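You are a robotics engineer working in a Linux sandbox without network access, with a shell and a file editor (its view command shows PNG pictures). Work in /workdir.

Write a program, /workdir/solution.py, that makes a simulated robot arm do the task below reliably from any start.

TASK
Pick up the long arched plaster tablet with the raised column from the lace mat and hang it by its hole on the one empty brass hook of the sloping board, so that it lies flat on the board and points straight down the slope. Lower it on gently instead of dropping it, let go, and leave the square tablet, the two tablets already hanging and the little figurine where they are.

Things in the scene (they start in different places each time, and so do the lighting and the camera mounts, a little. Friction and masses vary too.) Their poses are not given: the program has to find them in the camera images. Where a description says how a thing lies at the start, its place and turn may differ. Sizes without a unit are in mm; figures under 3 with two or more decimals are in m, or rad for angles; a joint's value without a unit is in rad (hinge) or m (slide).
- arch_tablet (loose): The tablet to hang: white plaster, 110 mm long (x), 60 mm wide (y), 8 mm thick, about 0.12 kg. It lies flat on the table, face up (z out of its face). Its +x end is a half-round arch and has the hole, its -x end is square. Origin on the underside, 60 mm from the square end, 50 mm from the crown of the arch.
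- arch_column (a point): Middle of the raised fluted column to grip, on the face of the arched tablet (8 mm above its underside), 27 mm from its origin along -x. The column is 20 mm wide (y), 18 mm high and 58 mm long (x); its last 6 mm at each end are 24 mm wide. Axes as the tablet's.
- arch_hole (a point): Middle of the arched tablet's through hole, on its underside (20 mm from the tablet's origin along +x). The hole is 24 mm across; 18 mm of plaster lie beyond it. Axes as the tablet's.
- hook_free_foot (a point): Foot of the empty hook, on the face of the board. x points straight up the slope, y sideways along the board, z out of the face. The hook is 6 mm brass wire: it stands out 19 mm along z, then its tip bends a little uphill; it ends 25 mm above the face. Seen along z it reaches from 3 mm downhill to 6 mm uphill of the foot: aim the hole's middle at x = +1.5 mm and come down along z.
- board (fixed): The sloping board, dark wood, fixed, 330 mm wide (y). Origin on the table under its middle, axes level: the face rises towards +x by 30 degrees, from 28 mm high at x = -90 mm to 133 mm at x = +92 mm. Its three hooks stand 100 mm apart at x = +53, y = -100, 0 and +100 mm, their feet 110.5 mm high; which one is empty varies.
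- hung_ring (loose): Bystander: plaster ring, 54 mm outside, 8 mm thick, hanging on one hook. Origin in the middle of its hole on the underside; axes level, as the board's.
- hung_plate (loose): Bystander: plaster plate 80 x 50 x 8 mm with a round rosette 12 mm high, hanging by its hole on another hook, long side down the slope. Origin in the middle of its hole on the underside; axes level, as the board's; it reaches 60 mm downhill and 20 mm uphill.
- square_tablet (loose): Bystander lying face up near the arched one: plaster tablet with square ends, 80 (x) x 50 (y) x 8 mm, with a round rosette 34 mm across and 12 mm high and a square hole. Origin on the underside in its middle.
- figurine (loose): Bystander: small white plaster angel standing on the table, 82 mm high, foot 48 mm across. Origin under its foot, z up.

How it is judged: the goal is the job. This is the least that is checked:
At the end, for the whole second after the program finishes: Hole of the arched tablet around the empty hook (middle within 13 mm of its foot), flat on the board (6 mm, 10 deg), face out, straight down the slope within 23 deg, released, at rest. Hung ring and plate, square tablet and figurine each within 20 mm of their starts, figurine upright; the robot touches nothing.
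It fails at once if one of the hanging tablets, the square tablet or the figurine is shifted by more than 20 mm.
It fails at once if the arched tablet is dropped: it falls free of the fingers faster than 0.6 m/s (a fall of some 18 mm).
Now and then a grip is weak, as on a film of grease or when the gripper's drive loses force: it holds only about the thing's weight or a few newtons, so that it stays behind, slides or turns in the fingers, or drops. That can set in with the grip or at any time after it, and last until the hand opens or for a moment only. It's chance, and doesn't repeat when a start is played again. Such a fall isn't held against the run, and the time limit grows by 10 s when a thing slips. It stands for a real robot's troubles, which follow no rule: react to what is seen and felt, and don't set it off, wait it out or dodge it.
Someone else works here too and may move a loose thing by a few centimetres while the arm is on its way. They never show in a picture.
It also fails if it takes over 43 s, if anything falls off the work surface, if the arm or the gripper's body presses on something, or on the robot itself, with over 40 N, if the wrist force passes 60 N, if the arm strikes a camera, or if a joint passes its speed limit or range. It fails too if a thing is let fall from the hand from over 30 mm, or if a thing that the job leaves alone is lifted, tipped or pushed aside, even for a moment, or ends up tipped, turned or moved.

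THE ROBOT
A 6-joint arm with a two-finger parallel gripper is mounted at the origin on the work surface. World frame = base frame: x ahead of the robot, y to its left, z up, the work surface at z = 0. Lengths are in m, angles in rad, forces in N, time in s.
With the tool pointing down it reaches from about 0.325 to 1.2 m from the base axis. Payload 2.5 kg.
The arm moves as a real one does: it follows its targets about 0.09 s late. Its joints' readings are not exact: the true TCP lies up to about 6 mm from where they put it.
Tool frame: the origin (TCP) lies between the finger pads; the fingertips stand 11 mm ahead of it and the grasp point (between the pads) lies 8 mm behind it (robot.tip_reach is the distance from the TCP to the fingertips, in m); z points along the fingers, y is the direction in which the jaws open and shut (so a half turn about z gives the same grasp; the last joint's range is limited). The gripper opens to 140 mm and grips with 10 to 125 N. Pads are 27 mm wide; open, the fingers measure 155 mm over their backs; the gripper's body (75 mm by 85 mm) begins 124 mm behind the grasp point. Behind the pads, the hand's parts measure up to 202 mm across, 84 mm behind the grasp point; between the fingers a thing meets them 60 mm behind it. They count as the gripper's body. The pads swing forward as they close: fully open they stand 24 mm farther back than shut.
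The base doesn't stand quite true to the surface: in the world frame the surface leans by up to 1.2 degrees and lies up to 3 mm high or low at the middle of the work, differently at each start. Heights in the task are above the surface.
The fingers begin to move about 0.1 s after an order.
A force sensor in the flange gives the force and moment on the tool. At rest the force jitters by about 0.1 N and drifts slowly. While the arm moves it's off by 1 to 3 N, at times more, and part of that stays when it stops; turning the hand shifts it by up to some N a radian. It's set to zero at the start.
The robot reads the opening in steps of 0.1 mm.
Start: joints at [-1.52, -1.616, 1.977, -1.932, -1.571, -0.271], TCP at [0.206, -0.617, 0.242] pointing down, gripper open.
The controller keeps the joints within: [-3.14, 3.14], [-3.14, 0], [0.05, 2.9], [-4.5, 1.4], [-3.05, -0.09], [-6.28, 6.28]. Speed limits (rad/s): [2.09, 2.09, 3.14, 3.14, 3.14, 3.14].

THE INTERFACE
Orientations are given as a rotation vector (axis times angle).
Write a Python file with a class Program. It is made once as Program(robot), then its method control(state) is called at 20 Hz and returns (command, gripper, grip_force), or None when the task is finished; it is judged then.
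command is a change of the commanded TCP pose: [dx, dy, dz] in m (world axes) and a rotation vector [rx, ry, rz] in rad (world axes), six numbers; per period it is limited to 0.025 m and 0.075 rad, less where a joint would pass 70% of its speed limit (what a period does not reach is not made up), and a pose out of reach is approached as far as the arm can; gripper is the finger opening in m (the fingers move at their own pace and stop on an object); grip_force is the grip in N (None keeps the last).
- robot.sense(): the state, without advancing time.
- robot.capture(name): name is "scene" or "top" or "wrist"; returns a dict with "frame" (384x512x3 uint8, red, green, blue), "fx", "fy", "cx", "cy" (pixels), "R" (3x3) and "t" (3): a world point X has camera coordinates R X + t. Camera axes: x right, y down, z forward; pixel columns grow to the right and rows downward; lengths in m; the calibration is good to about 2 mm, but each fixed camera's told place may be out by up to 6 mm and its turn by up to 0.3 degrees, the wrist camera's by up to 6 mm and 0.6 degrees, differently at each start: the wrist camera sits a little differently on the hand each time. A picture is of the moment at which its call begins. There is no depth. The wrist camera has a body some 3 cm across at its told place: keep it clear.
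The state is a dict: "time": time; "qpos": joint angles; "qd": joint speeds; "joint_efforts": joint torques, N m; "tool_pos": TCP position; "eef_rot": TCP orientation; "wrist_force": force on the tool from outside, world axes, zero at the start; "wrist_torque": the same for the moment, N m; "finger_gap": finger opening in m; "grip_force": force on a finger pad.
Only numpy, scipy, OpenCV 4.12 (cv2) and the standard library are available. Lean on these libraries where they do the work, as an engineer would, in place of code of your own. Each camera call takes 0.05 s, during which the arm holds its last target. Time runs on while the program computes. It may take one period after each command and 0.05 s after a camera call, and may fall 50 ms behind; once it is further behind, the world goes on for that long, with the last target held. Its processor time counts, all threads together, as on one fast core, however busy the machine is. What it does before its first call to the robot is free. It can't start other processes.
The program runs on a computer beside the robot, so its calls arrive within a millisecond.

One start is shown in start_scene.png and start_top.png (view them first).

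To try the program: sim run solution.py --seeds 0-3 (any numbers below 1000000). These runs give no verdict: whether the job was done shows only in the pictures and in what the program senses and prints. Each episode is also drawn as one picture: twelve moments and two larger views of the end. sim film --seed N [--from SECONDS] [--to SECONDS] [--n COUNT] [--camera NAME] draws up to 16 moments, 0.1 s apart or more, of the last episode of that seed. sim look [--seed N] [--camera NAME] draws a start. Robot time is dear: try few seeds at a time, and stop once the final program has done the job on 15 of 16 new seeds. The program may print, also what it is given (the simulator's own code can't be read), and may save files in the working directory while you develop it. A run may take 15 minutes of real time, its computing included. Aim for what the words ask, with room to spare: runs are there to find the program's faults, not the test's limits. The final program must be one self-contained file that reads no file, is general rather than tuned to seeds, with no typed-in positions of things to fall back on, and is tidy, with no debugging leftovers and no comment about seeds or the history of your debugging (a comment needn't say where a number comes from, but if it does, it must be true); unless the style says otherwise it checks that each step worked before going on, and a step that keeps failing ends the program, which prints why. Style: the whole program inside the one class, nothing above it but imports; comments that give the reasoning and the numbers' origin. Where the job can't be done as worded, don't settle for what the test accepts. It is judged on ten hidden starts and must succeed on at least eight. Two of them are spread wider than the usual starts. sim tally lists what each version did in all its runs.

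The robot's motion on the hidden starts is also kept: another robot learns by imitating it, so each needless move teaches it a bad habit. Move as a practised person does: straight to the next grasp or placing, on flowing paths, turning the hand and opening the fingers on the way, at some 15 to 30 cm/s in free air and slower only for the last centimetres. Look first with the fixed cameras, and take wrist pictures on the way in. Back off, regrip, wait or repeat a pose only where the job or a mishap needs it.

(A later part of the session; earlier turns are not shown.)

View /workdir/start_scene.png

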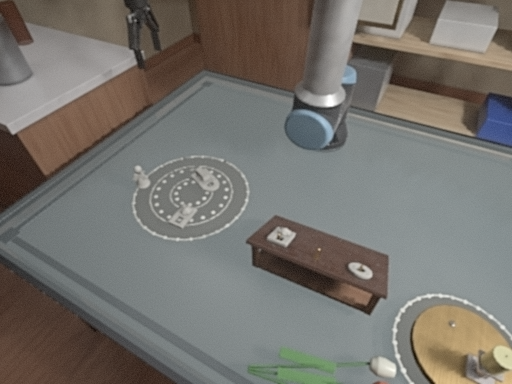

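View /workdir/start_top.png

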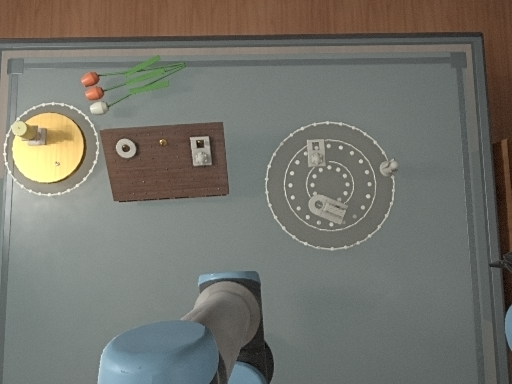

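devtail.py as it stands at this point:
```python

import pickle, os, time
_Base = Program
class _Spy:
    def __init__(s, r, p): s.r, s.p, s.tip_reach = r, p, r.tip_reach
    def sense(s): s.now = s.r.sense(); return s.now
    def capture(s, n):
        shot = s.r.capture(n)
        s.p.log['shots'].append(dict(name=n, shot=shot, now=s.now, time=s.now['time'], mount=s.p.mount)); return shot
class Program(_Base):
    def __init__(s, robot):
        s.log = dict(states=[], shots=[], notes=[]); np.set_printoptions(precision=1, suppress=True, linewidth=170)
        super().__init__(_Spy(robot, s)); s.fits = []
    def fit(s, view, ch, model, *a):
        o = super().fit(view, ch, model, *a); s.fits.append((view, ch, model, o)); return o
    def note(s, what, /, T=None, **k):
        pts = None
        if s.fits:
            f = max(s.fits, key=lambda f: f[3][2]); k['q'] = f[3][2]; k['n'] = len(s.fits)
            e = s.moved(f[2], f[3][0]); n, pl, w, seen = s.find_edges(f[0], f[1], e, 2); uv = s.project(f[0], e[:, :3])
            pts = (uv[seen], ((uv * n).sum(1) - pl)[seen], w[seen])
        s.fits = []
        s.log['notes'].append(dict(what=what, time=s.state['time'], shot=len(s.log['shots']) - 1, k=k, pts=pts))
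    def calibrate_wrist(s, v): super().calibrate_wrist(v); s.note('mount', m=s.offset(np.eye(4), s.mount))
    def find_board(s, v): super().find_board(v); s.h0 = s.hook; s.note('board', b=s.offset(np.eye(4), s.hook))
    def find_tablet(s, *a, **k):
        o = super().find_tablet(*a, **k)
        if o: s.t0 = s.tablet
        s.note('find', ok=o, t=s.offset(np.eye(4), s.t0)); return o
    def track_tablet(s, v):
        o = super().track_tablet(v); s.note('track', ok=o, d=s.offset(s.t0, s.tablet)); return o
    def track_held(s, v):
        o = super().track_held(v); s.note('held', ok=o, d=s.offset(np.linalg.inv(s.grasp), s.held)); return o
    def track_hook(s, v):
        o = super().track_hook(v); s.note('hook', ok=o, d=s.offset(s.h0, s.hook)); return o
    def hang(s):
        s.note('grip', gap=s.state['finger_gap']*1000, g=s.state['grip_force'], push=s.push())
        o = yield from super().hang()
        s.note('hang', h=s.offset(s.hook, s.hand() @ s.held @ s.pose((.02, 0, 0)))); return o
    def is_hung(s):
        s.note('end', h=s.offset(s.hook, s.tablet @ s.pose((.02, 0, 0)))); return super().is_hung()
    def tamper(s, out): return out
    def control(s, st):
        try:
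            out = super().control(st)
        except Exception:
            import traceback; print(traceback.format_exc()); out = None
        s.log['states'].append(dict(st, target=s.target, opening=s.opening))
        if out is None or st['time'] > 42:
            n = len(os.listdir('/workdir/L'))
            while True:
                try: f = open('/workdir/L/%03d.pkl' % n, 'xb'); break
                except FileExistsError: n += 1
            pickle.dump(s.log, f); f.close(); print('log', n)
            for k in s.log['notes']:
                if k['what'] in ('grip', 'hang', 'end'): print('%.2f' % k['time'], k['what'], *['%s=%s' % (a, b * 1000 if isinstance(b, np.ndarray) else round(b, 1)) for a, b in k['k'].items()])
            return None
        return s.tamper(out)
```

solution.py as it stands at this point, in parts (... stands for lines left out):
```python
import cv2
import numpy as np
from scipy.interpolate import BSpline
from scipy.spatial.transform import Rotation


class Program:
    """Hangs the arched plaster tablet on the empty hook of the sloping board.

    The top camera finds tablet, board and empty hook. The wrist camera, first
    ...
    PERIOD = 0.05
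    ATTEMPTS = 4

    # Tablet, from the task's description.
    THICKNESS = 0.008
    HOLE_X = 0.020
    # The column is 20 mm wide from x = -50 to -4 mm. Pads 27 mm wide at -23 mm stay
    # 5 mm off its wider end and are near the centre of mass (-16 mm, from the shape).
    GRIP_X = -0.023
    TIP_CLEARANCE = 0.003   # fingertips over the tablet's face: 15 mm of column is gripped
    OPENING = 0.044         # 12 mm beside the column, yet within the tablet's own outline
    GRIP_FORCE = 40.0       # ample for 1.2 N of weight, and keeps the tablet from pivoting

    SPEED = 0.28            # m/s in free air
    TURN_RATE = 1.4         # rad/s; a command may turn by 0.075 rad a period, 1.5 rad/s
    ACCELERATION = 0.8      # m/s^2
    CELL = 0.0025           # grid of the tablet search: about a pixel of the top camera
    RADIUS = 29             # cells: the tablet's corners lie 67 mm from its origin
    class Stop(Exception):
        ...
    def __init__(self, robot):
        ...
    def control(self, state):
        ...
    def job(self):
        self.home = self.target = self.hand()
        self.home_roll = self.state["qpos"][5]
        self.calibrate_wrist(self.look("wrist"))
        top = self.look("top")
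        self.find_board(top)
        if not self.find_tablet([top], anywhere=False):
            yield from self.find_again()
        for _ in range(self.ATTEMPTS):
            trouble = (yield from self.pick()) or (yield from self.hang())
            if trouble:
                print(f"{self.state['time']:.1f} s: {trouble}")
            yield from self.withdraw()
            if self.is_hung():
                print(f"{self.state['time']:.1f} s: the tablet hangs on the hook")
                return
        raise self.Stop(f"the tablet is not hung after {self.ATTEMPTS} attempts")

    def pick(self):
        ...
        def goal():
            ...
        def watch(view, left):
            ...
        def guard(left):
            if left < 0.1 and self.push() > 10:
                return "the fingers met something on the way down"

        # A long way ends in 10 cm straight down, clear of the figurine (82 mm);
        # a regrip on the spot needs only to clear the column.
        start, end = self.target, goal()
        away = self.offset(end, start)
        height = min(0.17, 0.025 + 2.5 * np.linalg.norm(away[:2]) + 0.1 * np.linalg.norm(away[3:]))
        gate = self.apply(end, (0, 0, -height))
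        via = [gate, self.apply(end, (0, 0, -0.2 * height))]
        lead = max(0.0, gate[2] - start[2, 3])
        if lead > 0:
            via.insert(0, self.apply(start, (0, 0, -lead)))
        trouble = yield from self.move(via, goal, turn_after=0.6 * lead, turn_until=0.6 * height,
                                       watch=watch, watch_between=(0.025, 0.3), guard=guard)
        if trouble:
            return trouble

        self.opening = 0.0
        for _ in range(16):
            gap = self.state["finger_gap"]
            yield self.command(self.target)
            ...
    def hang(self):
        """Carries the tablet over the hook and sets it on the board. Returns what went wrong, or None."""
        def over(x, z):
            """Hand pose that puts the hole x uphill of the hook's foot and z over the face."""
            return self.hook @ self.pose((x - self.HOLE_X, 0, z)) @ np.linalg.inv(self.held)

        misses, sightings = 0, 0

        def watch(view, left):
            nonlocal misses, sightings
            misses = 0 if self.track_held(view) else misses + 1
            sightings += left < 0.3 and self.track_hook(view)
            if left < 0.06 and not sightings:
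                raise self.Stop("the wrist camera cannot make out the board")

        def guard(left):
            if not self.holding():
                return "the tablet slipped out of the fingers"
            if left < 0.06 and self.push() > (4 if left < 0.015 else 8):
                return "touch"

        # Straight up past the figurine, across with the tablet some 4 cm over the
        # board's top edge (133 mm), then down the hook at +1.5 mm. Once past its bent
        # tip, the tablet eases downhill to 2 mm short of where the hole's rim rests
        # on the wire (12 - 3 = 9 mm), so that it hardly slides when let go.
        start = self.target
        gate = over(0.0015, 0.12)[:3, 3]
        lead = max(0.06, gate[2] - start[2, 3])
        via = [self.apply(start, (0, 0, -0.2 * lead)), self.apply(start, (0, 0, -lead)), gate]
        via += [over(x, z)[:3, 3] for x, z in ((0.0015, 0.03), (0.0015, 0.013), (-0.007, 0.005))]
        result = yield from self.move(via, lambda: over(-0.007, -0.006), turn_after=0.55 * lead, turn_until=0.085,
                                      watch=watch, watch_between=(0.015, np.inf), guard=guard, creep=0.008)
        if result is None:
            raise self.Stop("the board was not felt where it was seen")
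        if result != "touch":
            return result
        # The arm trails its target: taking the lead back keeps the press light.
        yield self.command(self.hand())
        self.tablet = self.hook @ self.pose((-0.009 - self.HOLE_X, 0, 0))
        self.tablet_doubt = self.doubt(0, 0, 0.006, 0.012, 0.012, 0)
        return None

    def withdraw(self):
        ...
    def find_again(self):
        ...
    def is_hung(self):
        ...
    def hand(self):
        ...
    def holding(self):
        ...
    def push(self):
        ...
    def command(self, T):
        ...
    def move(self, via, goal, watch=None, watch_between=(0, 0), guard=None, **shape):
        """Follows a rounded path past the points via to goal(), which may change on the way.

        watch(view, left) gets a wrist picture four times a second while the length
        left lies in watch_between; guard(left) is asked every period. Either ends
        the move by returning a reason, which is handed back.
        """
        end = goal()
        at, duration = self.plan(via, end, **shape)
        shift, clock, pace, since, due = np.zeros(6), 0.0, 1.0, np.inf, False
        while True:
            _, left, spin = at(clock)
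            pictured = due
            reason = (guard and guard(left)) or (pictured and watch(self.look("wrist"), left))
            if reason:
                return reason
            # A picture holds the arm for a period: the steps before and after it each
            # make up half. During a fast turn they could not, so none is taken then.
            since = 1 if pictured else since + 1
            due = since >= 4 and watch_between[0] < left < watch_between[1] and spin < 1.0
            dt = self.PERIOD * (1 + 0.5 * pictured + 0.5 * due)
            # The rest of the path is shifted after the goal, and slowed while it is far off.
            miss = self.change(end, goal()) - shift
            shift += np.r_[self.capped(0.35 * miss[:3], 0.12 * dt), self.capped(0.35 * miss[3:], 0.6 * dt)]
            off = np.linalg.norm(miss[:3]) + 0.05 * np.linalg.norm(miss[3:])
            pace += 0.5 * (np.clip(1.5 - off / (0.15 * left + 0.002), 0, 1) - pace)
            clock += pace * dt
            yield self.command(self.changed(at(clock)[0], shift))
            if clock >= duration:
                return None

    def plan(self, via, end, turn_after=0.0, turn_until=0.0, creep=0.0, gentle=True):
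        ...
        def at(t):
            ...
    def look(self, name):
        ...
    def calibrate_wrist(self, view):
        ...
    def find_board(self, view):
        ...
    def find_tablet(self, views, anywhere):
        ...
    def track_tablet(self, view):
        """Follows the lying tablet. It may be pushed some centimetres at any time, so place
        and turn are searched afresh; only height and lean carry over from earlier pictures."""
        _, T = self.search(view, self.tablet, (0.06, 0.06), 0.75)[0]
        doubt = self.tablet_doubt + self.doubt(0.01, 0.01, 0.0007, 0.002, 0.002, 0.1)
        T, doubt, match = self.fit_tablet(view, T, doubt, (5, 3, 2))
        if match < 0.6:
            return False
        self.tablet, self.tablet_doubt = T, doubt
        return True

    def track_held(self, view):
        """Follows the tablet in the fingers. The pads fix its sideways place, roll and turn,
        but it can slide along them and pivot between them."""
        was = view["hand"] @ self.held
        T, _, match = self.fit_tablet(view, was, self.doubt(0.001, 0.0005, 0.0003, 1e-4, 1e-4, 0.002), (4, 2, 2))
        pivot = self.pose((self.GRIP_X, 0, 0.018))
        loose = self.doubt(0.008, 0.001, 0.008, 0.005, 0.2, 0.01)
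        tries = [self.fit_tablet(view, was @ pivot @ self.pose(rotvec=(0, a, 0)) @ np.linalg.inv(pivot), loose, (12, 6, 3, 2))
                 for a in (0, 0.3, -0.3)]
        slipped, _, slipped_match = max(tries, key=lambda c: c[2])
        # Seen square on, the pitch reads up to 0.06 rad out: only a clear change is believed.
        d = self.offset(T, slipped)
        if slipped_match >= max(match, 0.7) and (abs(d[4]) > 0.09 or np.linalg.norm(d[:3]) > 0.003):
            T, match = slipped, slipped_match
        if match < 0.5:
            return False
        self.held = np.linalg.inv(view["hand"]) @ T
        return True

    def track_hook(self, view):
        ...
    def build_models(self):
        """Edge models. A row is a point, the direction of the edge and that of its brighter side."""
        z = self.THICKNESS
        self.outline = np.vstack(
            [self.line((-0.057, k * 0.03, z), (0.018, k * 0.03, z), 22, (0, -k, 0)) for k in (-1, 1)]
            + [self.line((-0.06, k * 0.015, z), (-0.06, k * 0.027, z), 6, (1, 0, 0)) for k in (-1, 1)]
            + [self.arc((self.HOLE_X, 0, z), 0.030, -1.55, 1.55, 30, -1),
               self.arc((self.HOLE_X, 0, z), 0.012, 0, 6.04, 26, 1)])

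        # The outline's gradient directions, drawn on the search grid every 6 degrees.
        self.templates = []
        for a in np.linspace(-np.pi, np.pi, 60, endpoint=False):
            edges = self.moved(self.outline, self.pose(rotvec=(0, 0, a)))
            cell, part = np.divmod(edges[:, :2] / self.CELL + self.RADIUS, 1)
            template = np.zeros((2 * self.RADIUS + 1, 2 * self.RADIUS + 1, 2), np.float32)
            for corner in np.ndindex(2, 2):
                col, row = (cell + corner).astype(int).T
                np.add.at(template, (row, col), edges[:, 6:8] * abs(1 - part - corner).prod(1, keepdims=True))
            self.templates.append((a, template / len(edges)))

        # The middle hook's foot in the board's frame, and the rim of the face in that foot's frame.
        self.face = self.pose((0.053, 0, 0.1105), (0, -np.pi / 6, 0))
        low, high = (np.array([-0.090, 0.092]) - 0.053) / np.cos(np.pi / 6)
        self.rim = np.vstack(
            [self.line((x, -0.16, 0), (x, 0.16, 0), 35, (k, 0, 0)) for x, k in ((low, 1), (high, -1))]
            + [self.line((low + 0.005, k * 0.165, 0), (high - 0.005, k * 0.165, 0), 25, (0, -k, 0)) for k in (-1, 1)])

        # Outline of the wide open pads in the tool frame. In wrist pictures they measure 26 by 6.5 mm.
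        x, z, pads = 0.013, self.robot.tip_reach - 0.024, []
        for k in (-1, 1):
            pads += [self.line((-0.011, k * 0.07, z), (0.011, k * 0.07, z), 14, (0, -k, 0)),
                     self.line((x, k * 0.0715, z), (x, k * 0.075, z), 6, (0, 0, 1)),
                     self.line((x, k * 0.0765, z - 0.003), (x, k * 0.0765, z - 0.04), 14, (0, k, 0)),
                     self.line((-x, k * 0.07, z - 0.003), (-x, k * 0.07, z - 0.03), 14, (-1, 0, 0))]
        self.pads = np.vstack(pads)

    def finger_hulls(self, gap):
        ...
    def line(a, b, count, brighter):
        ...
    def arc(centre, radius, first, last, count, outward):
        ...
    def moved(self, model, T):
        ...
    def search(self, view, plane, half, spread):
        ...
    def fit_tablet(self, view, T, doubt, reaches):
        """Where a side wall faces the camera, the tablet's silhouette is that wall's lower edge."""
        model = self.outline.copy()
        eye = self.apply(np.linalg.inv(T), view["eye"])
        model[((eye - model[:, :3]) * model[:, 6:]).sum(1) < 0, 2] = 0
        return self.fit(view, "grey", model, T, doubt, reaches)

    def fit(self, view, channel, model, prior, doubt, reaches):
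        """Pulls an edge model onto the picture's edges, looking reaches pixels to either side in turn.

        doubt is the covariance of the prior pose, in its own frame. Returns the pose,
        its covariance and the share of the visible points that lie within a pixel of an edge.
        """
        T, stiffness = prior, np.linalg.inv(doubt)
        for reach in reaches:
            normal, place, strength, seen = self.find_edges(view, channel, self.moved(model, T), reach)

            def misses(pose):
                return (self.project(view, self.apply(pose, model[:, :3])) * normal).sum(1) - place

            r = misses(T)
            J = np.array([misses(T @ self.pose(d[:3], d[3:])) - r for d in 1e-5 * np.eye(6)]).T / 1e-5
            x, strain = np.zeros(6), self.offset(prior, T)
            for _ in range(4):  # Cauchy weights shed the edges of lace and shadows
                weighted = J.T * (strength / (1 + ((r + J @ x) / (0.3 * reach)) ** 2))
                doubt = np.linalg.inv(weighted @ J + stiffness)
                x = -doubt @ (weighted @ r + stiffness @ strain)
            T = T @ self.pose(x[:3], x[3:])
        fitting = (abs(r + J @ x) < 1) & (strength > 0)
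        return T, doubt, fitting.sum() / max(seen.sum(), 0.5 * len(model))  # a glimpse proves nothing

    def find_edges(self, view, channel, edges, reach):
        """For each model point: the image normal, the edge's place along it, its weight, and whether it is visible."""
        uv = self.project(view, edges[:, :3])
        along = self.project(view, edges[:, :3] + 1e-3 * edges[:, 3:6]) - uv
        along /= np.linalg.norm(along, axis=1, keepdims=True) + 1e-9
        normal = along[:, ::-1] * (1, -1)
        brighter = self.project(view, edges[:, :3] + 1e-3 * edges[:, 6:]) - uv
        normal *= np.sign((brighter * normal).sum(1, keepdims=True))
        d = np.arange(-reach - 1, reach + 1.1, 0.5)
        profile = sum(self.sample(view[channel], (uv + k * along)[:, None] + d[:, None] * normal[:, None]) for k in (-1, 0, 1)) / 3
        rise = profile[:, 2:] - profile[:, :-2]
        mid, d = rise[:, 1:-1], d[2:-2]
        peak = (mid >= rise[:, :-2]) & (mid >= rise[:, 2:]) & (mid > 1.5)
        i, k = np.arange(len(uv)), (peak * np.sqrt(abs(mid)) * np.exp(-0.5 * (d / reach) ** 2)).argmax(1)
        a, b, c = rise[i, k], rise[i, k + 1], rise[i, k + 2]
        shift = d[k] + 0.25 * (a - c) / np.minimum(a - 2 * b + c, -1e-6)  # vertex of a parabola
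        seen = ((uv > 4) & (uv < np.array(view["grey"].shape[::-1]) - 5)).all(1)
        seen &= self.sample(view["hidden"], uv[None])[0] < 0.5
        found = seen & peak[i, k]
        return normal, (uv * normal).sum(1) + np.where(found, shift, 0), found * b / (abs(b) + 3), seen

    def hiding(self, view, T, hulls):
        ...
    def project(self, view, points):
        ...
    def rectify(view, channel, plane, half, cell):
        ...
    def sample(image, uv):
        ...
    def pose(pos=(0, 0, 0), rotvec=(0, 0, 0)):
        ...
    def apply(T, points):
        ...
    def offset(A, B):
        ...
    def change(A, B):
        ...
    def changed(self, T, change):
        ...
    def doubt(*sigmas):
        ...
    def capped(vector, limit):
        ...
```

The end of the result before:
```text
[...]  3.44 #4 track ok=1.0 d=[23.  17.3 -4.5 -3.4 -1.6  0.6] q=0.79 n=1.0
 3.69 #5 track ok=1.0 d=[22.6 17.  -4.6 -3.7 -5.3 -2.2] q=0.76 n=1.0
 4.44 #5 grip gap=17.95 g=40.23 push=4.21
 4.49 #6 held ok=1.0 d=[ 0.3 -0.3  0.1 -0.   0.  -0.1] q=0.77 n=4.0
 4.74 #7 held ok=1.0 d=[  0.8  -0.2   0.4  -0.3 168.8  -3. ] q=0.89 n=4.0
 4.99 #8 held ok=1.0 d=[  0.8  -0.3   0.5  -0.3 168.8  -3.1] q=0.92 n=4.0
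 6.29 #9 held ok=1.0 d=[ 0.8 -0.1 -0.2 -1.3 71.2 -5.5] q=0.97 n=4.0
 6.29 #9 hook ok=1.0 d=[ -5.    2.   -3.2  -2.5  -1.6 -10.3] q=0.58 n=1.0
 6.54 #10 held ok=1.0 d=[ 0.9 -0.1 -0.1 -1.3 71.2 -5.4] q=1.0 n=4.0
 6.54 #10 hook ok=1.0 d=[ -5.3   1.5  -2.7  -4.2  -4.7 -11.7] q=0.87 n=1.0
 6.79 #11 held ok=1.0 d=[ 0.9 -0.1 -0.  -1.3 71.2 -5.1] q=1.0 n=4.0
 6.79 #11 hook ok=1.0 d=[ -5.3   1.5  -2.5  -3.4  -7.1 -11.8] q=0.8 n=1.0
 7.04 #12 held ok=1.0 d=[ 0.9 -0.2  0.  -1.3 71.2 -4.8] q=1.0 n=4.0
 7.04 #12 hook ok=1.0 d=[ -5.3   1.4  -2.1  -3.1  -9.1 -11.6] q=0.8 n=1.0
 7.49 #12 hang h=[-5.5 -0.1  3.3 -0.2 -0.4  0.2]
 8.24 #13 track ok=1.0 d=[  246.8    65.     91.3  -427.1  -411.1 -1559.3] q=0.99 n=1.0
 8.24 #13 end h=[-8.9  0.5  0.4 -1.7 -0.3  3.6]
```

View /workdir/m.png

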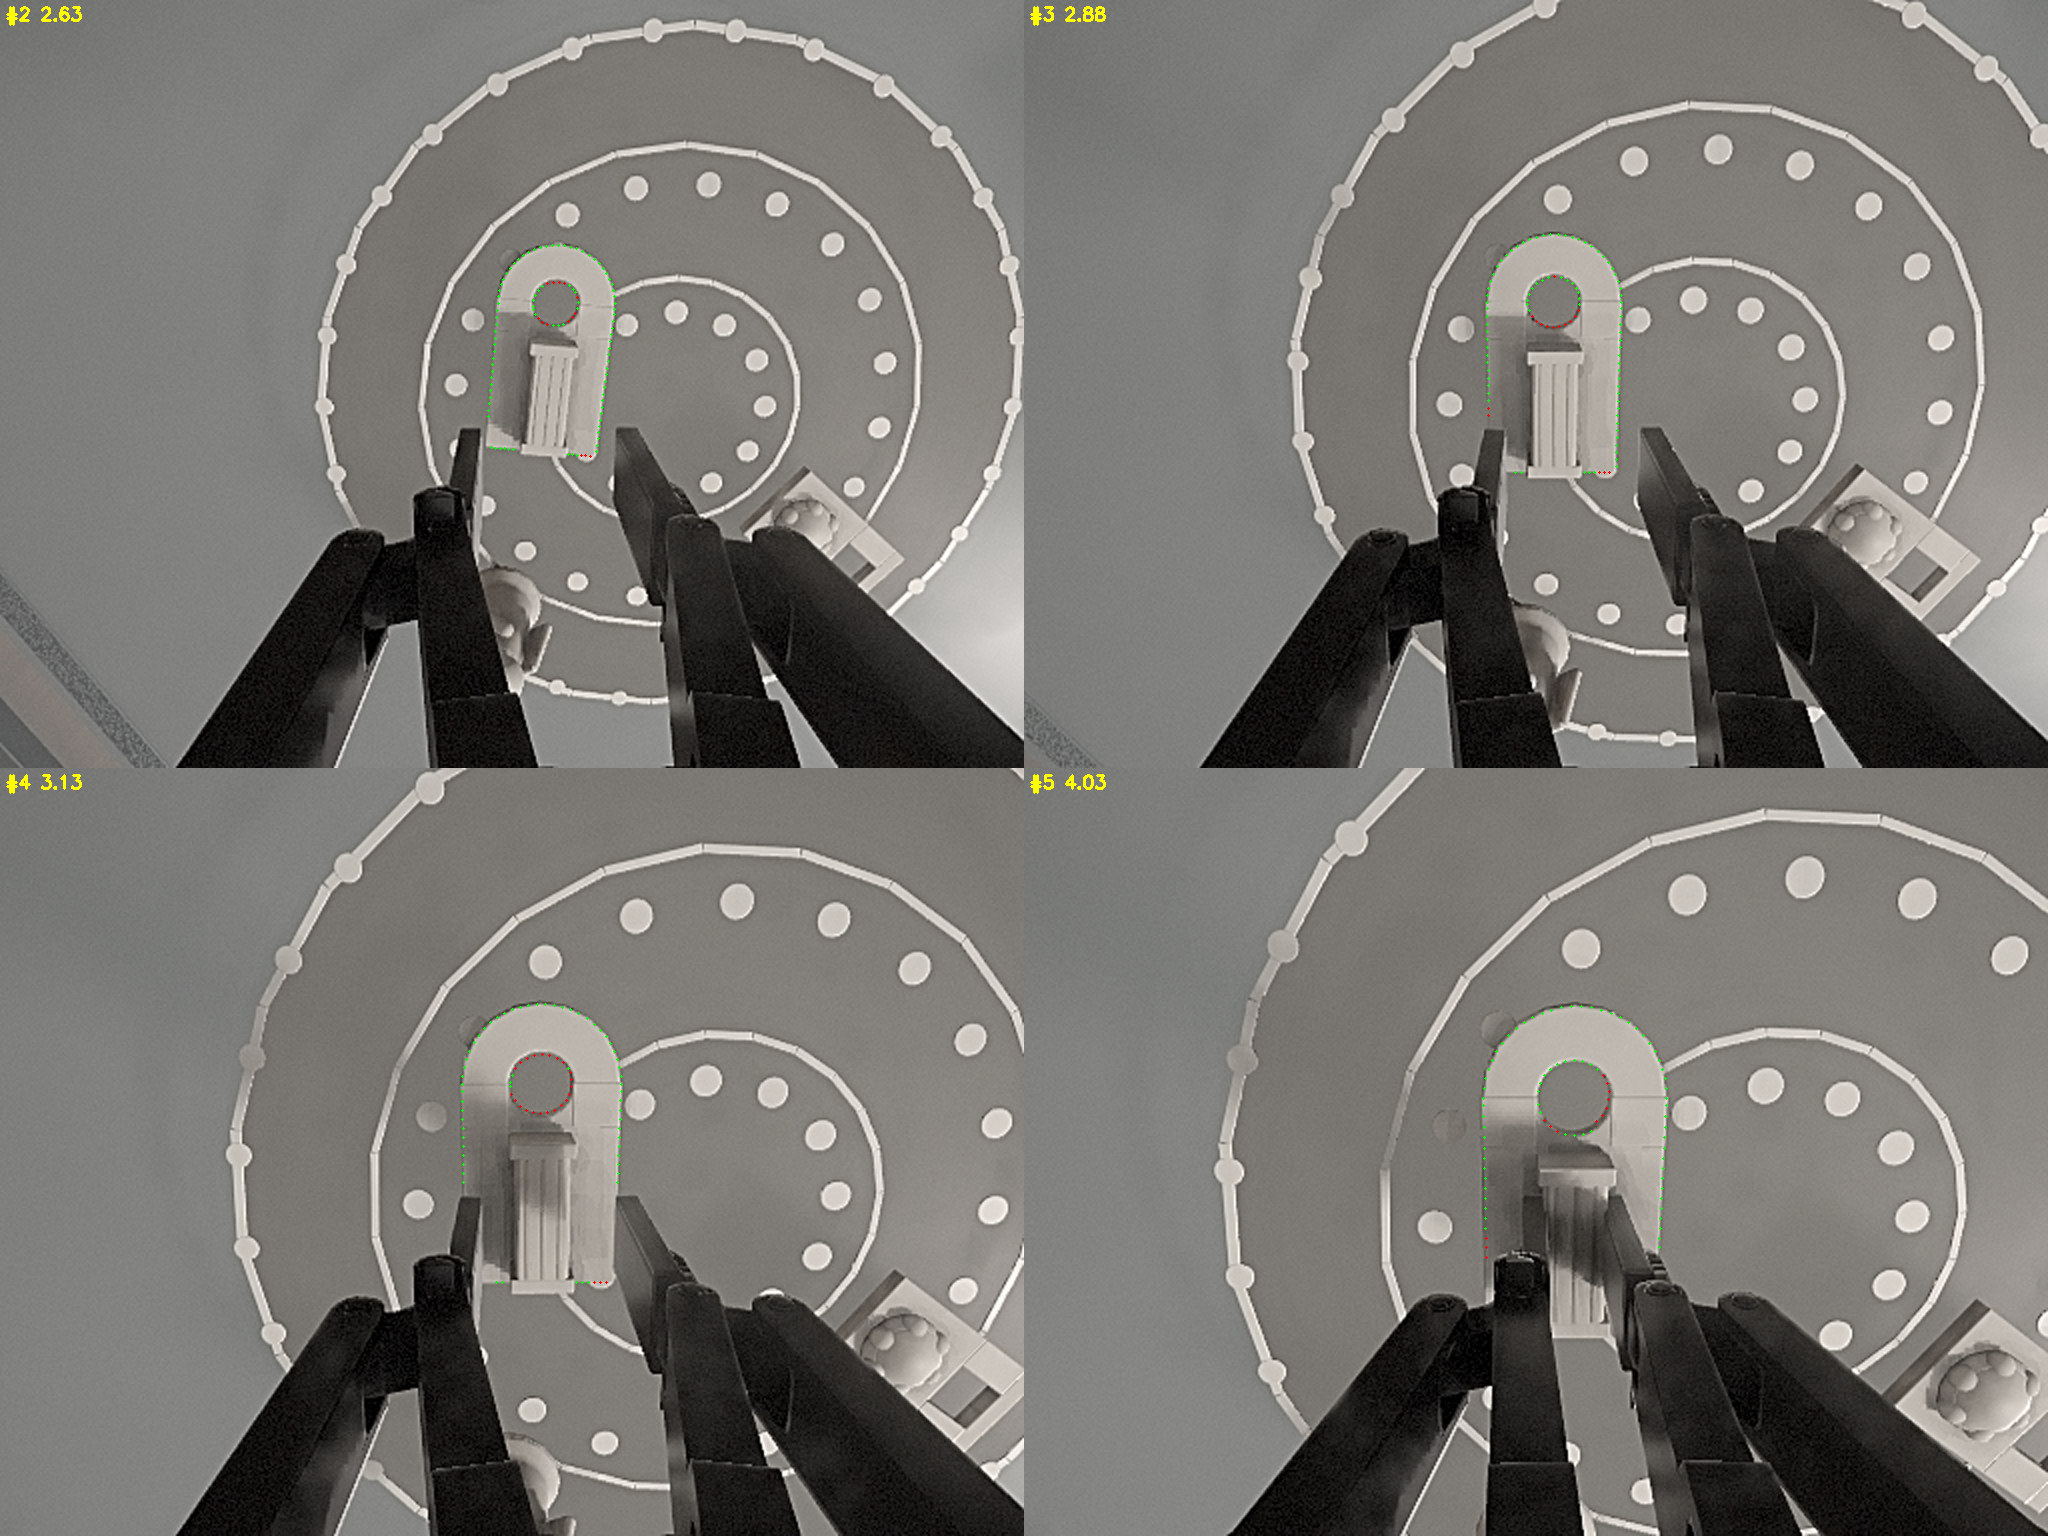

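```bash
cd /workdir; cat > t6.py <<'E'
import pickle,numpy as np,cv2
from solution import Program
from scipy.optimize import least_squares
np.set_printoptions(precision=2,suppress=True,linewidth=200)
class Rb:
    tip_reach=.011
    def sense(s): return s.now
    def capture(s,n): return s.shots[n]
r=Rb()
def views(n,s):
    L=pickle.load(open('L/%03d.pkl'%n,'rb'))
    for i,sh in enumerate(L['shots']):
        if 'now' in sh: r.now=sh['now']
        else: o=s.offset(np.eye(4),sh['hand']); r.now=dict(tool_pos=o[:3],eef_rot=o[3:],finger_gap=sh['gap'])
        r.shots={sh['name']:sh['shot']}; yield i,s.look(sh['name'])
if __name__=='__main__':
  for n,last in ((1,7),(4,4),(2,5)):
    s=Program(r); print('log',n)
    for i,v in views(n,s):
        if i==0: s.calibrate_wrist(v)
        elif i==1: s.find_board(v); s.find_tablet([v],False)
        elif i<=last:
            s.track_tablet(v); T=s.tablet
            m=s.outline.copy(); eye=s.apply(np.linalg.inv(T),v['eye']); m[((eye-m[:,:3])*m[:,6:]).sum(1)<0,2]=0
            nn,pl,w,seen=s.find_edges(v,'grey',s.moved(m,T),3)
            def f(x): return (((s.project(v,s.apply(T@s.pose(x[:3],(0,0,x[3])),m[:,:3]))*nn).sum(1)-pl)+x[4])*w
            x=least_squares(f,np.zeros(5),loss='cauchy',f_scale=.5,x_scale=[1e-3]*3+[1e-2,1]).x
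            print(i,'dist %.0f z %.1f  with bias: z %.1f b %.2f'%(eye[2]*1000,T[2,3]*1000,(T[2,3]+x[2])*1000,x[4]))
            if i in(3,4): rr=f(x)/np.maximum(w,1e-6); print('  side',rr[:44:3],'end',rr[44:56:2],'\n  arch',rr[56:86],'\n  hole',rr[86:])
E
python3 t6.py; python3 - <<'E'
import pickle,cv2,numpy as np
a=pickle.load(open('/workdir/L/004.pkl','rb'))['shots']
cv2.imwrite('/workdir/m.png',np.hstack([cv2.resize(a[i]['shot']['frame'][105:265,215:335,::-1],None,fx=6,fy=6,interpolation=cv2.INTER_CUBIC) for i in (4,5,9)]))
print(a[3]['shot']['frame'][160,296:316,1], a[3]['shot']['frame'][160,224:240,1])
E
```

View /workdir/m.png

```text
log 1
2 dist 358 z -7.4  with bias: z -1.8 b 0.74
3 dist 313 z -6.4  with bias: z -2.9 b 0.43
  side [ 0.    0.06  0.2   0.4   0.02  0.05  0.3  -0.06 -0.04  0.06  0.14  0.42  0.51  0.51 -0.02] end [-0.   -0.   -0.   -0.29 -0.04 -0.01] 
  arch [-0.46 -0.9  -1.19 -0.82 -1.   -0.95 -0.5  -0.7  -0.46 -0.1  -0.33 -0.44 -0.12 -0.15  0.05  0.32 -0.04  0.23  0.31 -0.2   0.17  0.   -0.33 -0.27 -0.6  -0.89 -0.78 -0.54 -0.86 -0.57] 
  hole [ 0.49 -0.16 -0.19 -0.21 -0.19 -0.24  0.12  0.23 -0.1   0.27  0.44  0.4   0.46  0.29  0.33  0.4  -0.88 -1.03 -1.18 -0.91 -1.14 -0.96 -0.64 -0.26 -0.08  0.14]
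4 dist 274 z -5.8  with bias: z -3.3 b 0.44
  side [0.   0.   0.   0.16 0.45 0.3  0.16 0.4  0.   0.   0.   0.47 0.56 1.06 0.66] end [-0.47 -0.31 -0.   -0.63  0.2   0.24] 
  arch [ 0.12 -0.74 -1.02 -0.65 -0.82 -0.53 -0.15 -0.5  -0.48 -0.44 -0.56 -0.26  0.18 -0.2   0.25  0.25 -0.23 -0.1  -0.04 -0.24  0.02  0.13 -0.51 -0.26 -0.48 -0.85 -0.45 -0.37 -0.65  0.29] 
  hole [-0.16 -0.13 -0.16 -0.14 -0.23 -0.1  -0.04  0.01  0.29  0.17  0.36  0.36  0.29 -0.1   0.26  0.19 -1.61 -1.29 -1.64 -0.81 -0.81 -0.52 -0.19  0.12 -0.07 -0.05]
5 dist 250 z -5.4  with bias: z -3.5 b 0.53
6 dist 236 z -5.1  with bias: z -3.1 b 0.57
7 dist 231 z -5.0  with bias: z -3.6 b 0.57
log 4
2 dist 367 z -7.2  with bias: z -1.8 b 0.63
3 dist 320 z -6.8  with bias: z -0.2 b 0.71
  side [ 0.32 -0.22  0.2  -0.04 -0.35  0.05 -0.03  0.3  -0.   -0.   -0.    0.02 -0.04 -0.01  0.58] end [-1.27 -0.99  1.77 -1.08 -0.   -0.  ] 
  arch [ 0.07 -0.58 -0.43 -0.23 -0.09 -0.05  0.25  0.25  0.21  0.41  0.05  0.07  0.23 -0.19 -0.07  0.08 -0.27 -0.14  0.21 -0.26 -0.02  0.12 -0.12  0.18  0.24 -0.29  0.01 -0.4  -0.39  0.38] 
  hole [-0.5  -0.03  0.02 -0.11  0.07  0.25  0.24  0.37  0.05 -0.48 -0.45 -0.41 -0.31 -0.1  -0.07 -0.17 -0.11 -0.05 -0.08  0.17  0.11  0.13  0.14 -0.04  0.   -0.11]
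4 dist 270 z -6.7  with bias: z 0.4 b 0.99
  side [ 0.    0.    0.    0.    0.05 -0.27 -0.02  0.27 -0.   -0.   -0.   -0.29 -0.66  0.19  0.11] end [-2.07 -1.42  1.04 -1.85 -0.   -0.  ] 
  arch [ 0.06 -0.68 -0.87 -0.17 -0.25 -0.17  0.41  0.1   0.09  0.39  0.13  0.11  0.39 -0.2   0.09  0.17 -0.25  0.    0.21 -0.25  0.05  0.29  0.01  0.17  0.48 -0.16  0.19 -0.05 -0.57 -0.11] 
  hole [ 0.02 -0.26 -0.01 -0.17  0.04  0.37  0.52  0.63  0.19 -0.53 -0.54  0.   -0.24 -0.34 -0.3  -0.15 -0.24 -0.15 -0.29  0.39  0.23  0.21  0.37  0.18 -0.01 -0.22]
log 2
2 dist 372 z -6.0  with bias: z -0.4 b 0.57
3 dist 344 z -5.7  with bias: z 0.7 b 0.66
  side [ 0.38  0.14  0.19  0.47  0.21  0.04  0.09  0.31  0.2   0.56  0.49  0.29  0.18 -0.01  0.32] end [-0.74 -0.68 -0.62 -0.   -0.   -0.  ] 
  arch [-0.02 -0.63 -0.44 -0.36 -0.36 -0.43  0.27 -0.2  -0.48 -0.33  0.27  0.47  0.85 -1.16 -1.04 -1.12 -1.   -0.38 -0.54 -0.92 -1.   -0.54  0.04  0.58 -0.44 -0.85 -0.4  -0.84 -0.87 -0.18] 
  hole [-0.55 -0.41 -0.38 -0.57 -0.33 -0.01  0.34  0.27 -0.01 -0.06 -0.14 -0.11  0.36  0.11  0.17  0.   -0.55 -0.53 -0.65 -0.2  -0.1  -0.27 -0.25 -0.13 -0.11  1.03]
4 dist 305 z -5.7  with bias: z -0.8 b 0.85
  side [-0.03  0.02 -0.1   0.38  0.14  0.52  0.42  0.23 -0.   -0.    0.93  0.64  0.63  0.17  0.68] end [-0.35 -0.35 -0.33 -0.8  -0.    0.  ] 
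  arch [ 0.09 -0.81 -0.48  0.17 -0.93 -0.66  0.36 -0.61 -0.14 -0.07 -0.01 -0.01 -1.1  -1.43 -0.72  0.37 -1.3  -0.51 -0.08 -0.71 -1.35 -1.47 -1.64 -1.32 -1.1   0.32  0.28  0.09 -0.21  0.45] 
  hole [-0.38 -0.36 -0.29 -0.32 -0.18  0.59  0.6   0.57 -0.01  0.07  0.1  -0.13 -0.36  0.06 -0.46 -0.9  -0.97 -0.66  0.92 -0.17 -0.35 -0.27 -0.09 -0.07 -0.16 -0.3 ]
5 dist 262 z -5.8  with bias: z -1.6 b 1.20
[183 195 162  98 143 186 179 182 188 194 192 192 191 192 193 196 217 154
 112 122] [105 113 113 117 116 117 105 129 135 138 132 124 126 125 124 127]
```

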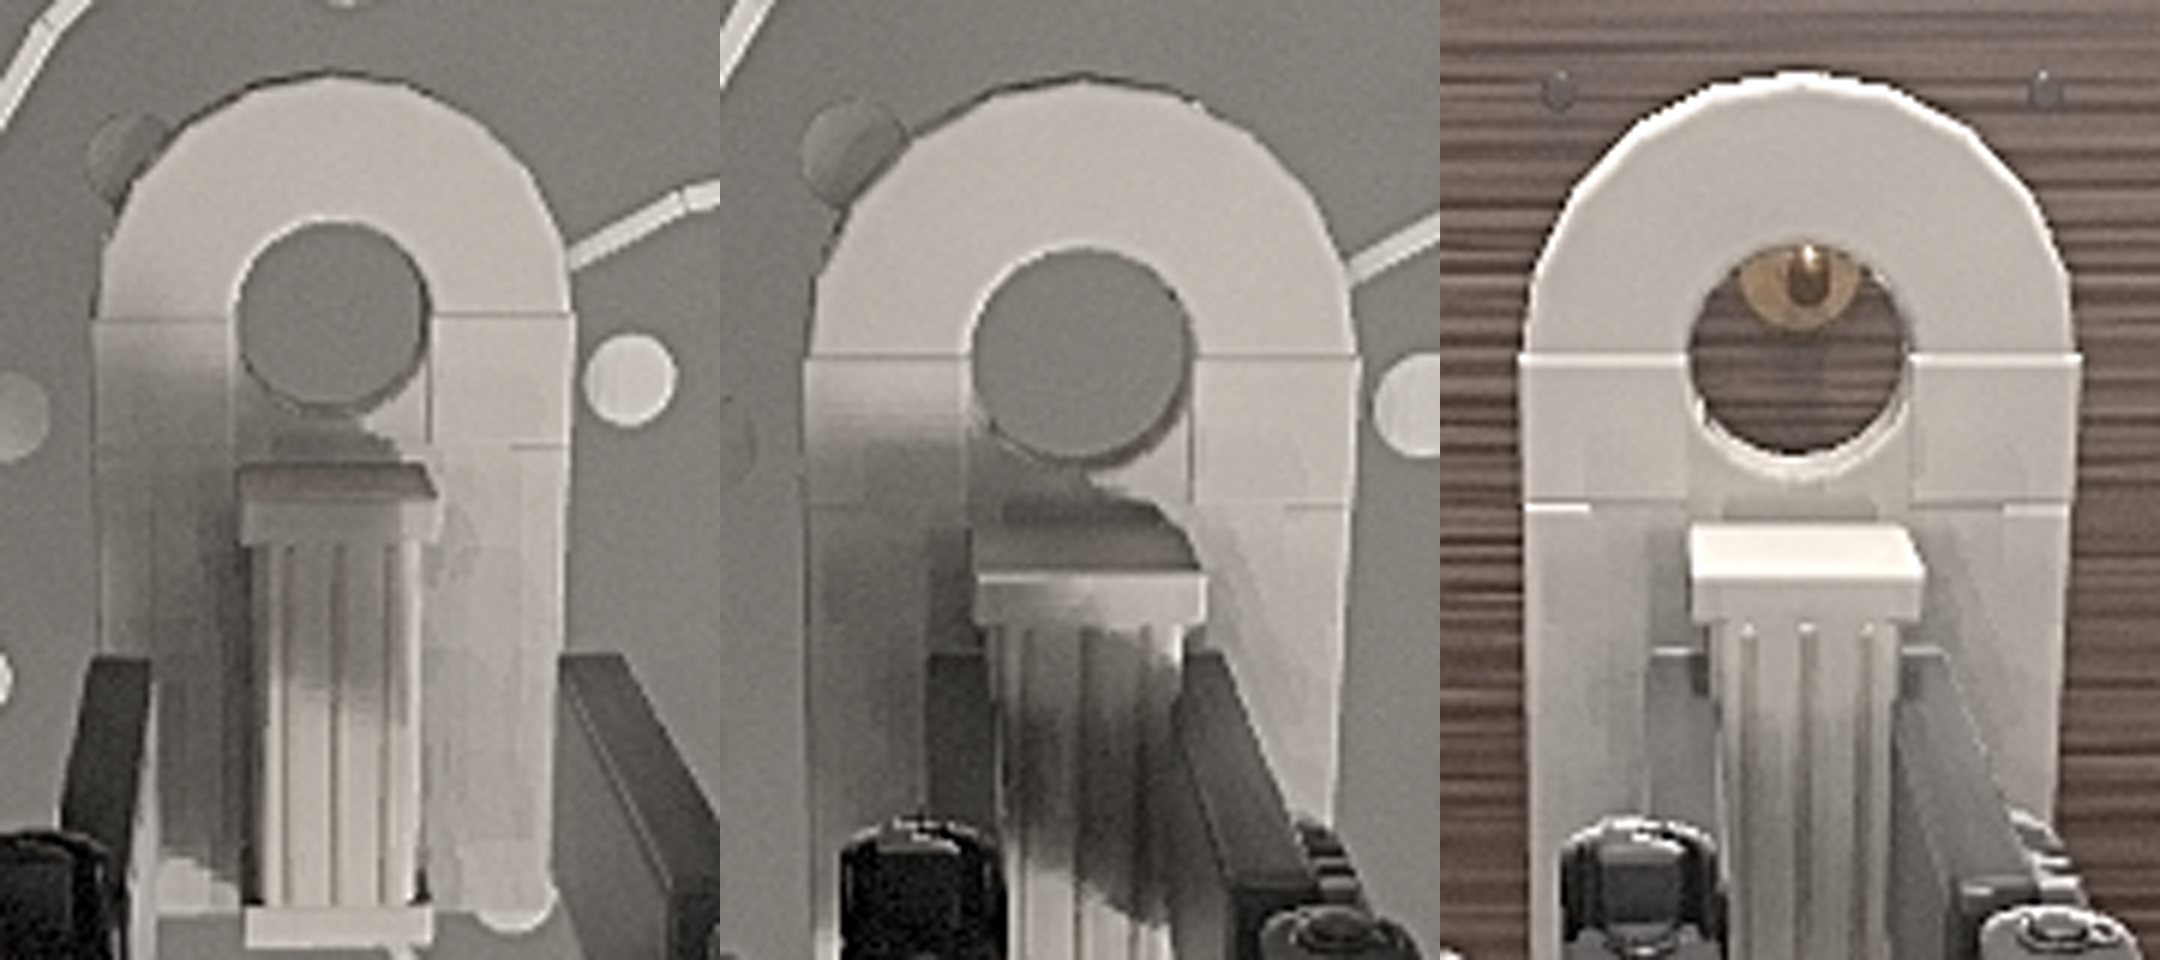

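```bash
cd /workdir; python3 - <<'E'
s=open('solution.py').read()
a=s.index('    def fit(self'); b=s.index('    def find_edges')
s=s[:a]+'''    def fit(self, view, channel, model, prior, doubt, reaches):
        """Pulls an edge model onto the picture's edges, looking reaches pixels to either side in turn.

        doubt is the covariance of the prior pose, in its own frame. Returns the pose,
        its covariance and the share of the visible points that lie within a pixel of an edge.
        Bevels, lit or shaded, move all edges in or out by up to a pixel, which would pass
        for some 5 mm of distance: that inset is solved for as a seventh unknown.
        """
        T, stiffness = prior, block_diag(np.linalg.inv(doubt), 2.0)
        for reach in reaches:
            normal, place, strength, seen = self.find_edges(view, channel, self.moved(model, T), reach)

            def misses(pose):
                return (self.project(view, self.apply(pose, model[:, :3])) * normal).sum(1) - place

            r = misses(T)
            J = np.column_stack([(misses(T @ self.pose(d[:3], d[3:])) - r) / 1e-5 for d in 1e-5 * np.eye(6)] + [np.ones_like(r)])
            x, strain = np.zeros(7), np.r_[self.offset(prior, T), 0]
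            for _ in range(5):  # Cauchy weights shed the edges of lace and shadows
                weighted = J.T * (strength / (1 + ((r + J @ x) / (0.3 * reach)) ** 2))
                doubt = np.linalg.inv(weighted @ J + stiffness)
                x = -doubt @ (weighted @ r + stiffness @ strain)
            T = T @ self.pose(x[:3], x[3:6])
        fitting = (abs(r + J @ x) < 1) & (strength > 0)
        return T, doubt[:6, :6], fitting.sum() / max(seen.sum(), 0.5 * len(model))  # a glimpse proves nothing

'''+s[b:]
s=s.replace("from scipy.spatial","from scipy.linalg import block_diag\nfrom scipy.spatial").replace("(4, 2, 2)","(4, 3, 2)").replace("(5, 3, 2))\n        if match < 0.6","(5, 3, 3, 2))\n        if match < 0.6")
open('solution.py','w').write(s)
E
cat > t7.py <<'E'
from t6 import *
for R in (.030,.0297,.0294):
  print('R',R)
  for n,last,end in ((1,7,18),(3,4,12),(4,4,11),(2,5,12)):
    s=Program(r); s.outline[56:86]=s.arc((.02,0,.008),R,-1.55,1.55,30,-1); z=[];p=[];hz=[];q=[]
    for i,v in views(n,s):
        if i==0: s.calibrate_wrist(v)
        elif i==1: s.find_board(v); s.find_tablet([v],False)
        elif i<=last: s.track_tablet(v); z.append(s.tablet[2,3]*1000)
        elif i<=end:
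            H=v['hand']@np.linalg.inv(s.grasp)
            T,_,m=s.fit_tablet(v,H,s.doubt(0.008, 0.001, 0.008, 0.005, 0.2, 0.01),(12,6,3,2)); p.append(s.offset(H,T)[4]); q.append(m)
            T,_,m=s.fit_tablet(v,H,s.doubt(0.008, 0.001, 0.008, 0.001, 0.001, 0.01),(12,6,3,2)); hz.append(s.offset(H,T)[2]*1000)
    print(n,'z',np.array(z),'\n    pitch',np.array(p),'hz',np.array(hz).round(1),'q',min(q))
E
python3 t7.py
```

```text
R 0.03
1 z [-2.52 -2.78 -3.   -3.25 -3.19 -3.35] 
    pitch [0.03 0.03 0.04 0.04 0.01 0.04 0.04 0.05 0.04 0.04 0.04] hz [3.8 3.7 2.8 3.4 6.9 2.9 3.  2.6 2.4 2.4 2.2] q 0.9213483146067416
3 z [-3.26 -3.14 -3.26] 
    pitch [0.04 0.06 0.06 0.05 0.05 0.05 0.05 0.05] hz [2.9 2.2 2.4 2.1 1.7 2.5 1.9 1.5] q 0.9090909090909091
4 z [-1.42 -1.11 -0.68] 
    pitch [ 0.    0.01  0.01 -0.    0.    0.01  0.01] hz [3.2 3.  2.5 1.9 1.9 1.9 2. ] q 0.8837209302325582
2 z [-0.89 -0.64 -0.72 -0.99] 
    pitch [0.12 0.15 0.07 0.03 0.04 0.05 0.06] hz [5.3 2.1 2.5 0.8 1.6 1.8 1.6] q 0.8850574712643678
R 0.0297
1 z [-2.04 -2.35 -2.53 -2.6  -2.43 -2.51] 
    pitch [ 0.01  0.01  0.02  0.02 -0.01  0.02  0.02  0.02  0.02  0.02  0.01] hz [4.  3.9 3.3 3.8 6.9 3.2 3.6 3.2 3.  2.9 2.7] q 0.9213483146067416
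3 z [-2.75 -2.53 -2.56] 
    pitch [0.02 0.03 0.04 0.02 0.02 0.03 0.03 0.03] hz [3.1 2.8 3.  2.6 2.2 2.9 2.4 2. ] q 0.9090909090909091
4 z [-1.27 -0.88 -0.63] 
    pitch [-0.01 -0.01 -0.02 -0.03 -0.02 -0.01 -0.01] hz [3.  3.1 2.3 2.5 2.7 2.5 2.8] q 0.8604651162790697
2 z [-0.48 -0.08 -0.14 -0.31] 
    pitch [0.09 0.1  0.04 0.01 0.02 0.03 0.03] hz [6.3 3.3 3.3 1.3 2.2 2.5 2.3] q 0.8850574712643678
R 0.0294
1 z [-1.44 -1.84 -2.03 -2.   -1.79 -1.79] 
    pitch [-0.01 -0.01 -0.   -0.01 -0.02 -0.   -0.01  0.   -0.   -0.   -0.01] hz [4.2 4.2 3.9 4.3 6.3 3.8 4.2 3.9 3.5 3.6 3.2] q 0.8764044943820225
3 z [-2.14 -1.86 -1.78] 
    pitch [ 0.    0.01  0.01 -0.    0.    0.01  0.01  0.01] hz [3.5 3.3 3.5 3.2 2.7 3.4 3.  2.5] q 0.9204545454545454
4 z [-0.82 -0.64 -0.63] 
    pitch [-0.03 -0.03 -0.04 -0.05 -0.04 -0.03 -0.04] hz [2.7 3.1 1.9 3.1 3.4 3.2 3.4] q 0.8275862068965517
2 z [0.   0.46 0.34 0.06] 
    pitch [ 0.06  0.07  0.02 -0.01 -0.    0.01  0.01] hz [6.7 3.9 3.9 1.8 2.9 3.  2.8] q 0.8850574712643678
```

```bash
cd /workdir; python3 - <<'E'
s=open('solution.py').read()
def rep(a,b):
    global s
    assert s.count(a)==1,a
    s=s.replace(a,b)
rep("+ [self.arc((self.HOLE_X, 0, z), 0.030, -1.55, 1.55, 30, -1),","+ [self.arc((self.HOLE_X, 0, z), 0.0296, -1.55, 1.55, 30, -1),  # facets cut 0.4 mm off the 30")
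rep("TIP_CLEARANCE = 0.003   # fingertips over the tablet's face: 15 mm","TIP_CLEARANCE = 0.004   # fingertips over the tablet's face: 14 mm")
rep("""        # Seen square on, the pitch reads up to 0.06 rad out: only a clear change is believed.
""","""        # Seen square on, the pitch reads some 0.03 rad out, and more the worse the
        # edges match: only a clear change is believed.
""")
rep("abs(d[4]) > 0.09 or","abs(d[4]) > 0.05 + (1 - slipped_match) or")
rep("np.linalg.norm(d[:3]) > 0.003","np.linalg.norm(d[:3]) > 0.004")
rep("self.doubt(0.001, 0.0005, 0.0003, 1e-4","self.doubt(0.001, 0.0005, 0.0005, 1e-4")
rep("""            if left < 0.1 and self.push() > 10:
                return "the fingers met something on the way down"
""","""            if left < 0.1 and self.push() > 8:
                return "touch" if left < 0.008 else "the fingers met something on the way down"
""")
rep("""        if trouble:
            return trouble

        self.opening = 0.0
        for _ in range(16):
            gap = self.state["finger_gap"]
            yield self.command(self.target)
""","""        if trouble not in (None, "touch"):
            return trouble

        # The pads swing 1 mm forward as they close: should they press on the face, the hand gives way.
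        self.opening = 0.0
        for _ in range(16):
            gap = self.state["finger_gap"]
            pressing = gap > 0.025 and self.push() > 6
            yield self.command(self.hand() @ self.pose((0, 0, -0.0025)) if pressing else self.target)
""")
rep("""        # The arm trails its target: taking the lead back keeps the press light.
        yield self.command(self.hand())
""","")
rep("""            if reason:
                return reason
""","""            if reason:
                if self.push() > 4:  # the arm trails its target: taking that lead back keeps a press light
                    yield self.command(self.hand())
                return reason
""")
open('solution.py','w').write(s)
E
sed -i "s/if out is None or st\['time'\] > 42:/if out is None or st['time'] > 42 or np.linalg.norm(st['wrist_force']) > 50:/" devtail.py
cat solution.py devtail.py > dev.py; sim run dev.py --seeds 2,4,5,6,7,8 | grep -v drawn
```

```text
seed 2: ran (7.14 s, 0.45 s of it while the program computed)
  peaks (forces smoothed over 0.04 s; joint_speed as a share of its limit): {'wrist_N': 63.9, 'joint_speed': 0.43}; upsets: ['arch_tablet was moved 19 mm at 2.4 s']
  printed:
    log 7
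    4.05 grip gap=17.8 g=40.1 push=2.5
seed 4: ran (10.58 s, 0.53 s of it while the program computed)
  peaks (forces smoothed over 0.04 s; joint_speed as a share of its limit): {'wrist_N': 29.39, 'joint_speed': 0.47}
  printed:
    4.0 s: the tablet slipped out of the fingers
    9.2 s: the tablet hangs on the hook
    log 8
    3.68 grip gap=17.7 g=40.7 push=2.4
    3.98 hang h=[ -73.2 -352.   -59.9  -74.9  521.6 -291. ]
    4.28 end h=[ -83.7 -351.7  -76.6  -75.4  521.3 -293.4]
    5.38 grip gap=17.7 g=40.7 push=2.6
    8.48 hang h=[-5.9 -0.1  3.8 -0.5 -0.4  0.1]
    9.23 end h=[-8.7  0.2  3.2  1.   0.1  3.6]
seed 5: ran (9.06 s, 0.46 s of it while the program computed)
  peaks (forces smoothed over 0.04 s; joint_speed as a share of its limit): {'wrist_N': 20.42, 'joint_speed': 0.55}
  printed:
    7.7 s: the tablet hangs on the hook
    log 5
    3.61 grip gap=17.7 g=40.9 push=1.8
    6.96 hang h=[-3.8 -1.1  6.2 -0.1 -0.7 -1.8]
    7.71 end h=[-8.3 -1.9  3.3 -0.2  1.2  8.4]
seed 6: ran (10.02 s, 0.52 s of it while the program computed)
  peaks (forces smoothed over 0.04 s; joint_speed as a share of its limit): {'wrist_N': 7.66, 'joint_speed': 0.52}
  printed:
    8.7 s: the tablet hangs on the hook
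    log 6
    3.97 grip gap=17.6 g=41.1 push=2.7
    7.92 hang h=[-6.5  0.1  2.3  0.   0.3  0.1]
    8.67 end h=[-8.8  0.1  2.5  0.1  0.7 -0.9]
seed 7: ran (8.86 s, 0.56 s of it while the program computed)
  peaks (forces smoothed over 0.04 s; joint_speed as a share of its limit): {'wrist_N': 33.0, 'joint_speed': 0.54}
  printed:
    7.5 s: the tablet hangs on the hook
    log 9
    4.11 grip gap=17.7 g=40.5 push=2.2
    6.76 hang h=[-5.7  0.1  3.6 -0.6 -0.3  0. ]
    7.51 end h=[-8.8 -0.   3.2  0.9  0.   3.2]
seed 8: ran (9.69 s, 0.54 s of it while the program computed)
  peaks (forces smoothed over 0.04 s; joint_speed as a share of its limit): {'wrist_N': 31.13, 'joint_speed': 0.4}; upsets: ['arch_tablet was moved 16 mm at 2.6 s']
  printed:
    8.3 s: the tablet hangs on the hook
    log 10
    4.29 grip gap=17.4 g=40.9 push=2.4
    7.59 hang h=[-5.   0.1  4.9 -0.3 -1.1  0.3]
    8.34 end h=[-8.3  0.3  2.4 -0.6 -1.2  9.9]
6 run
```

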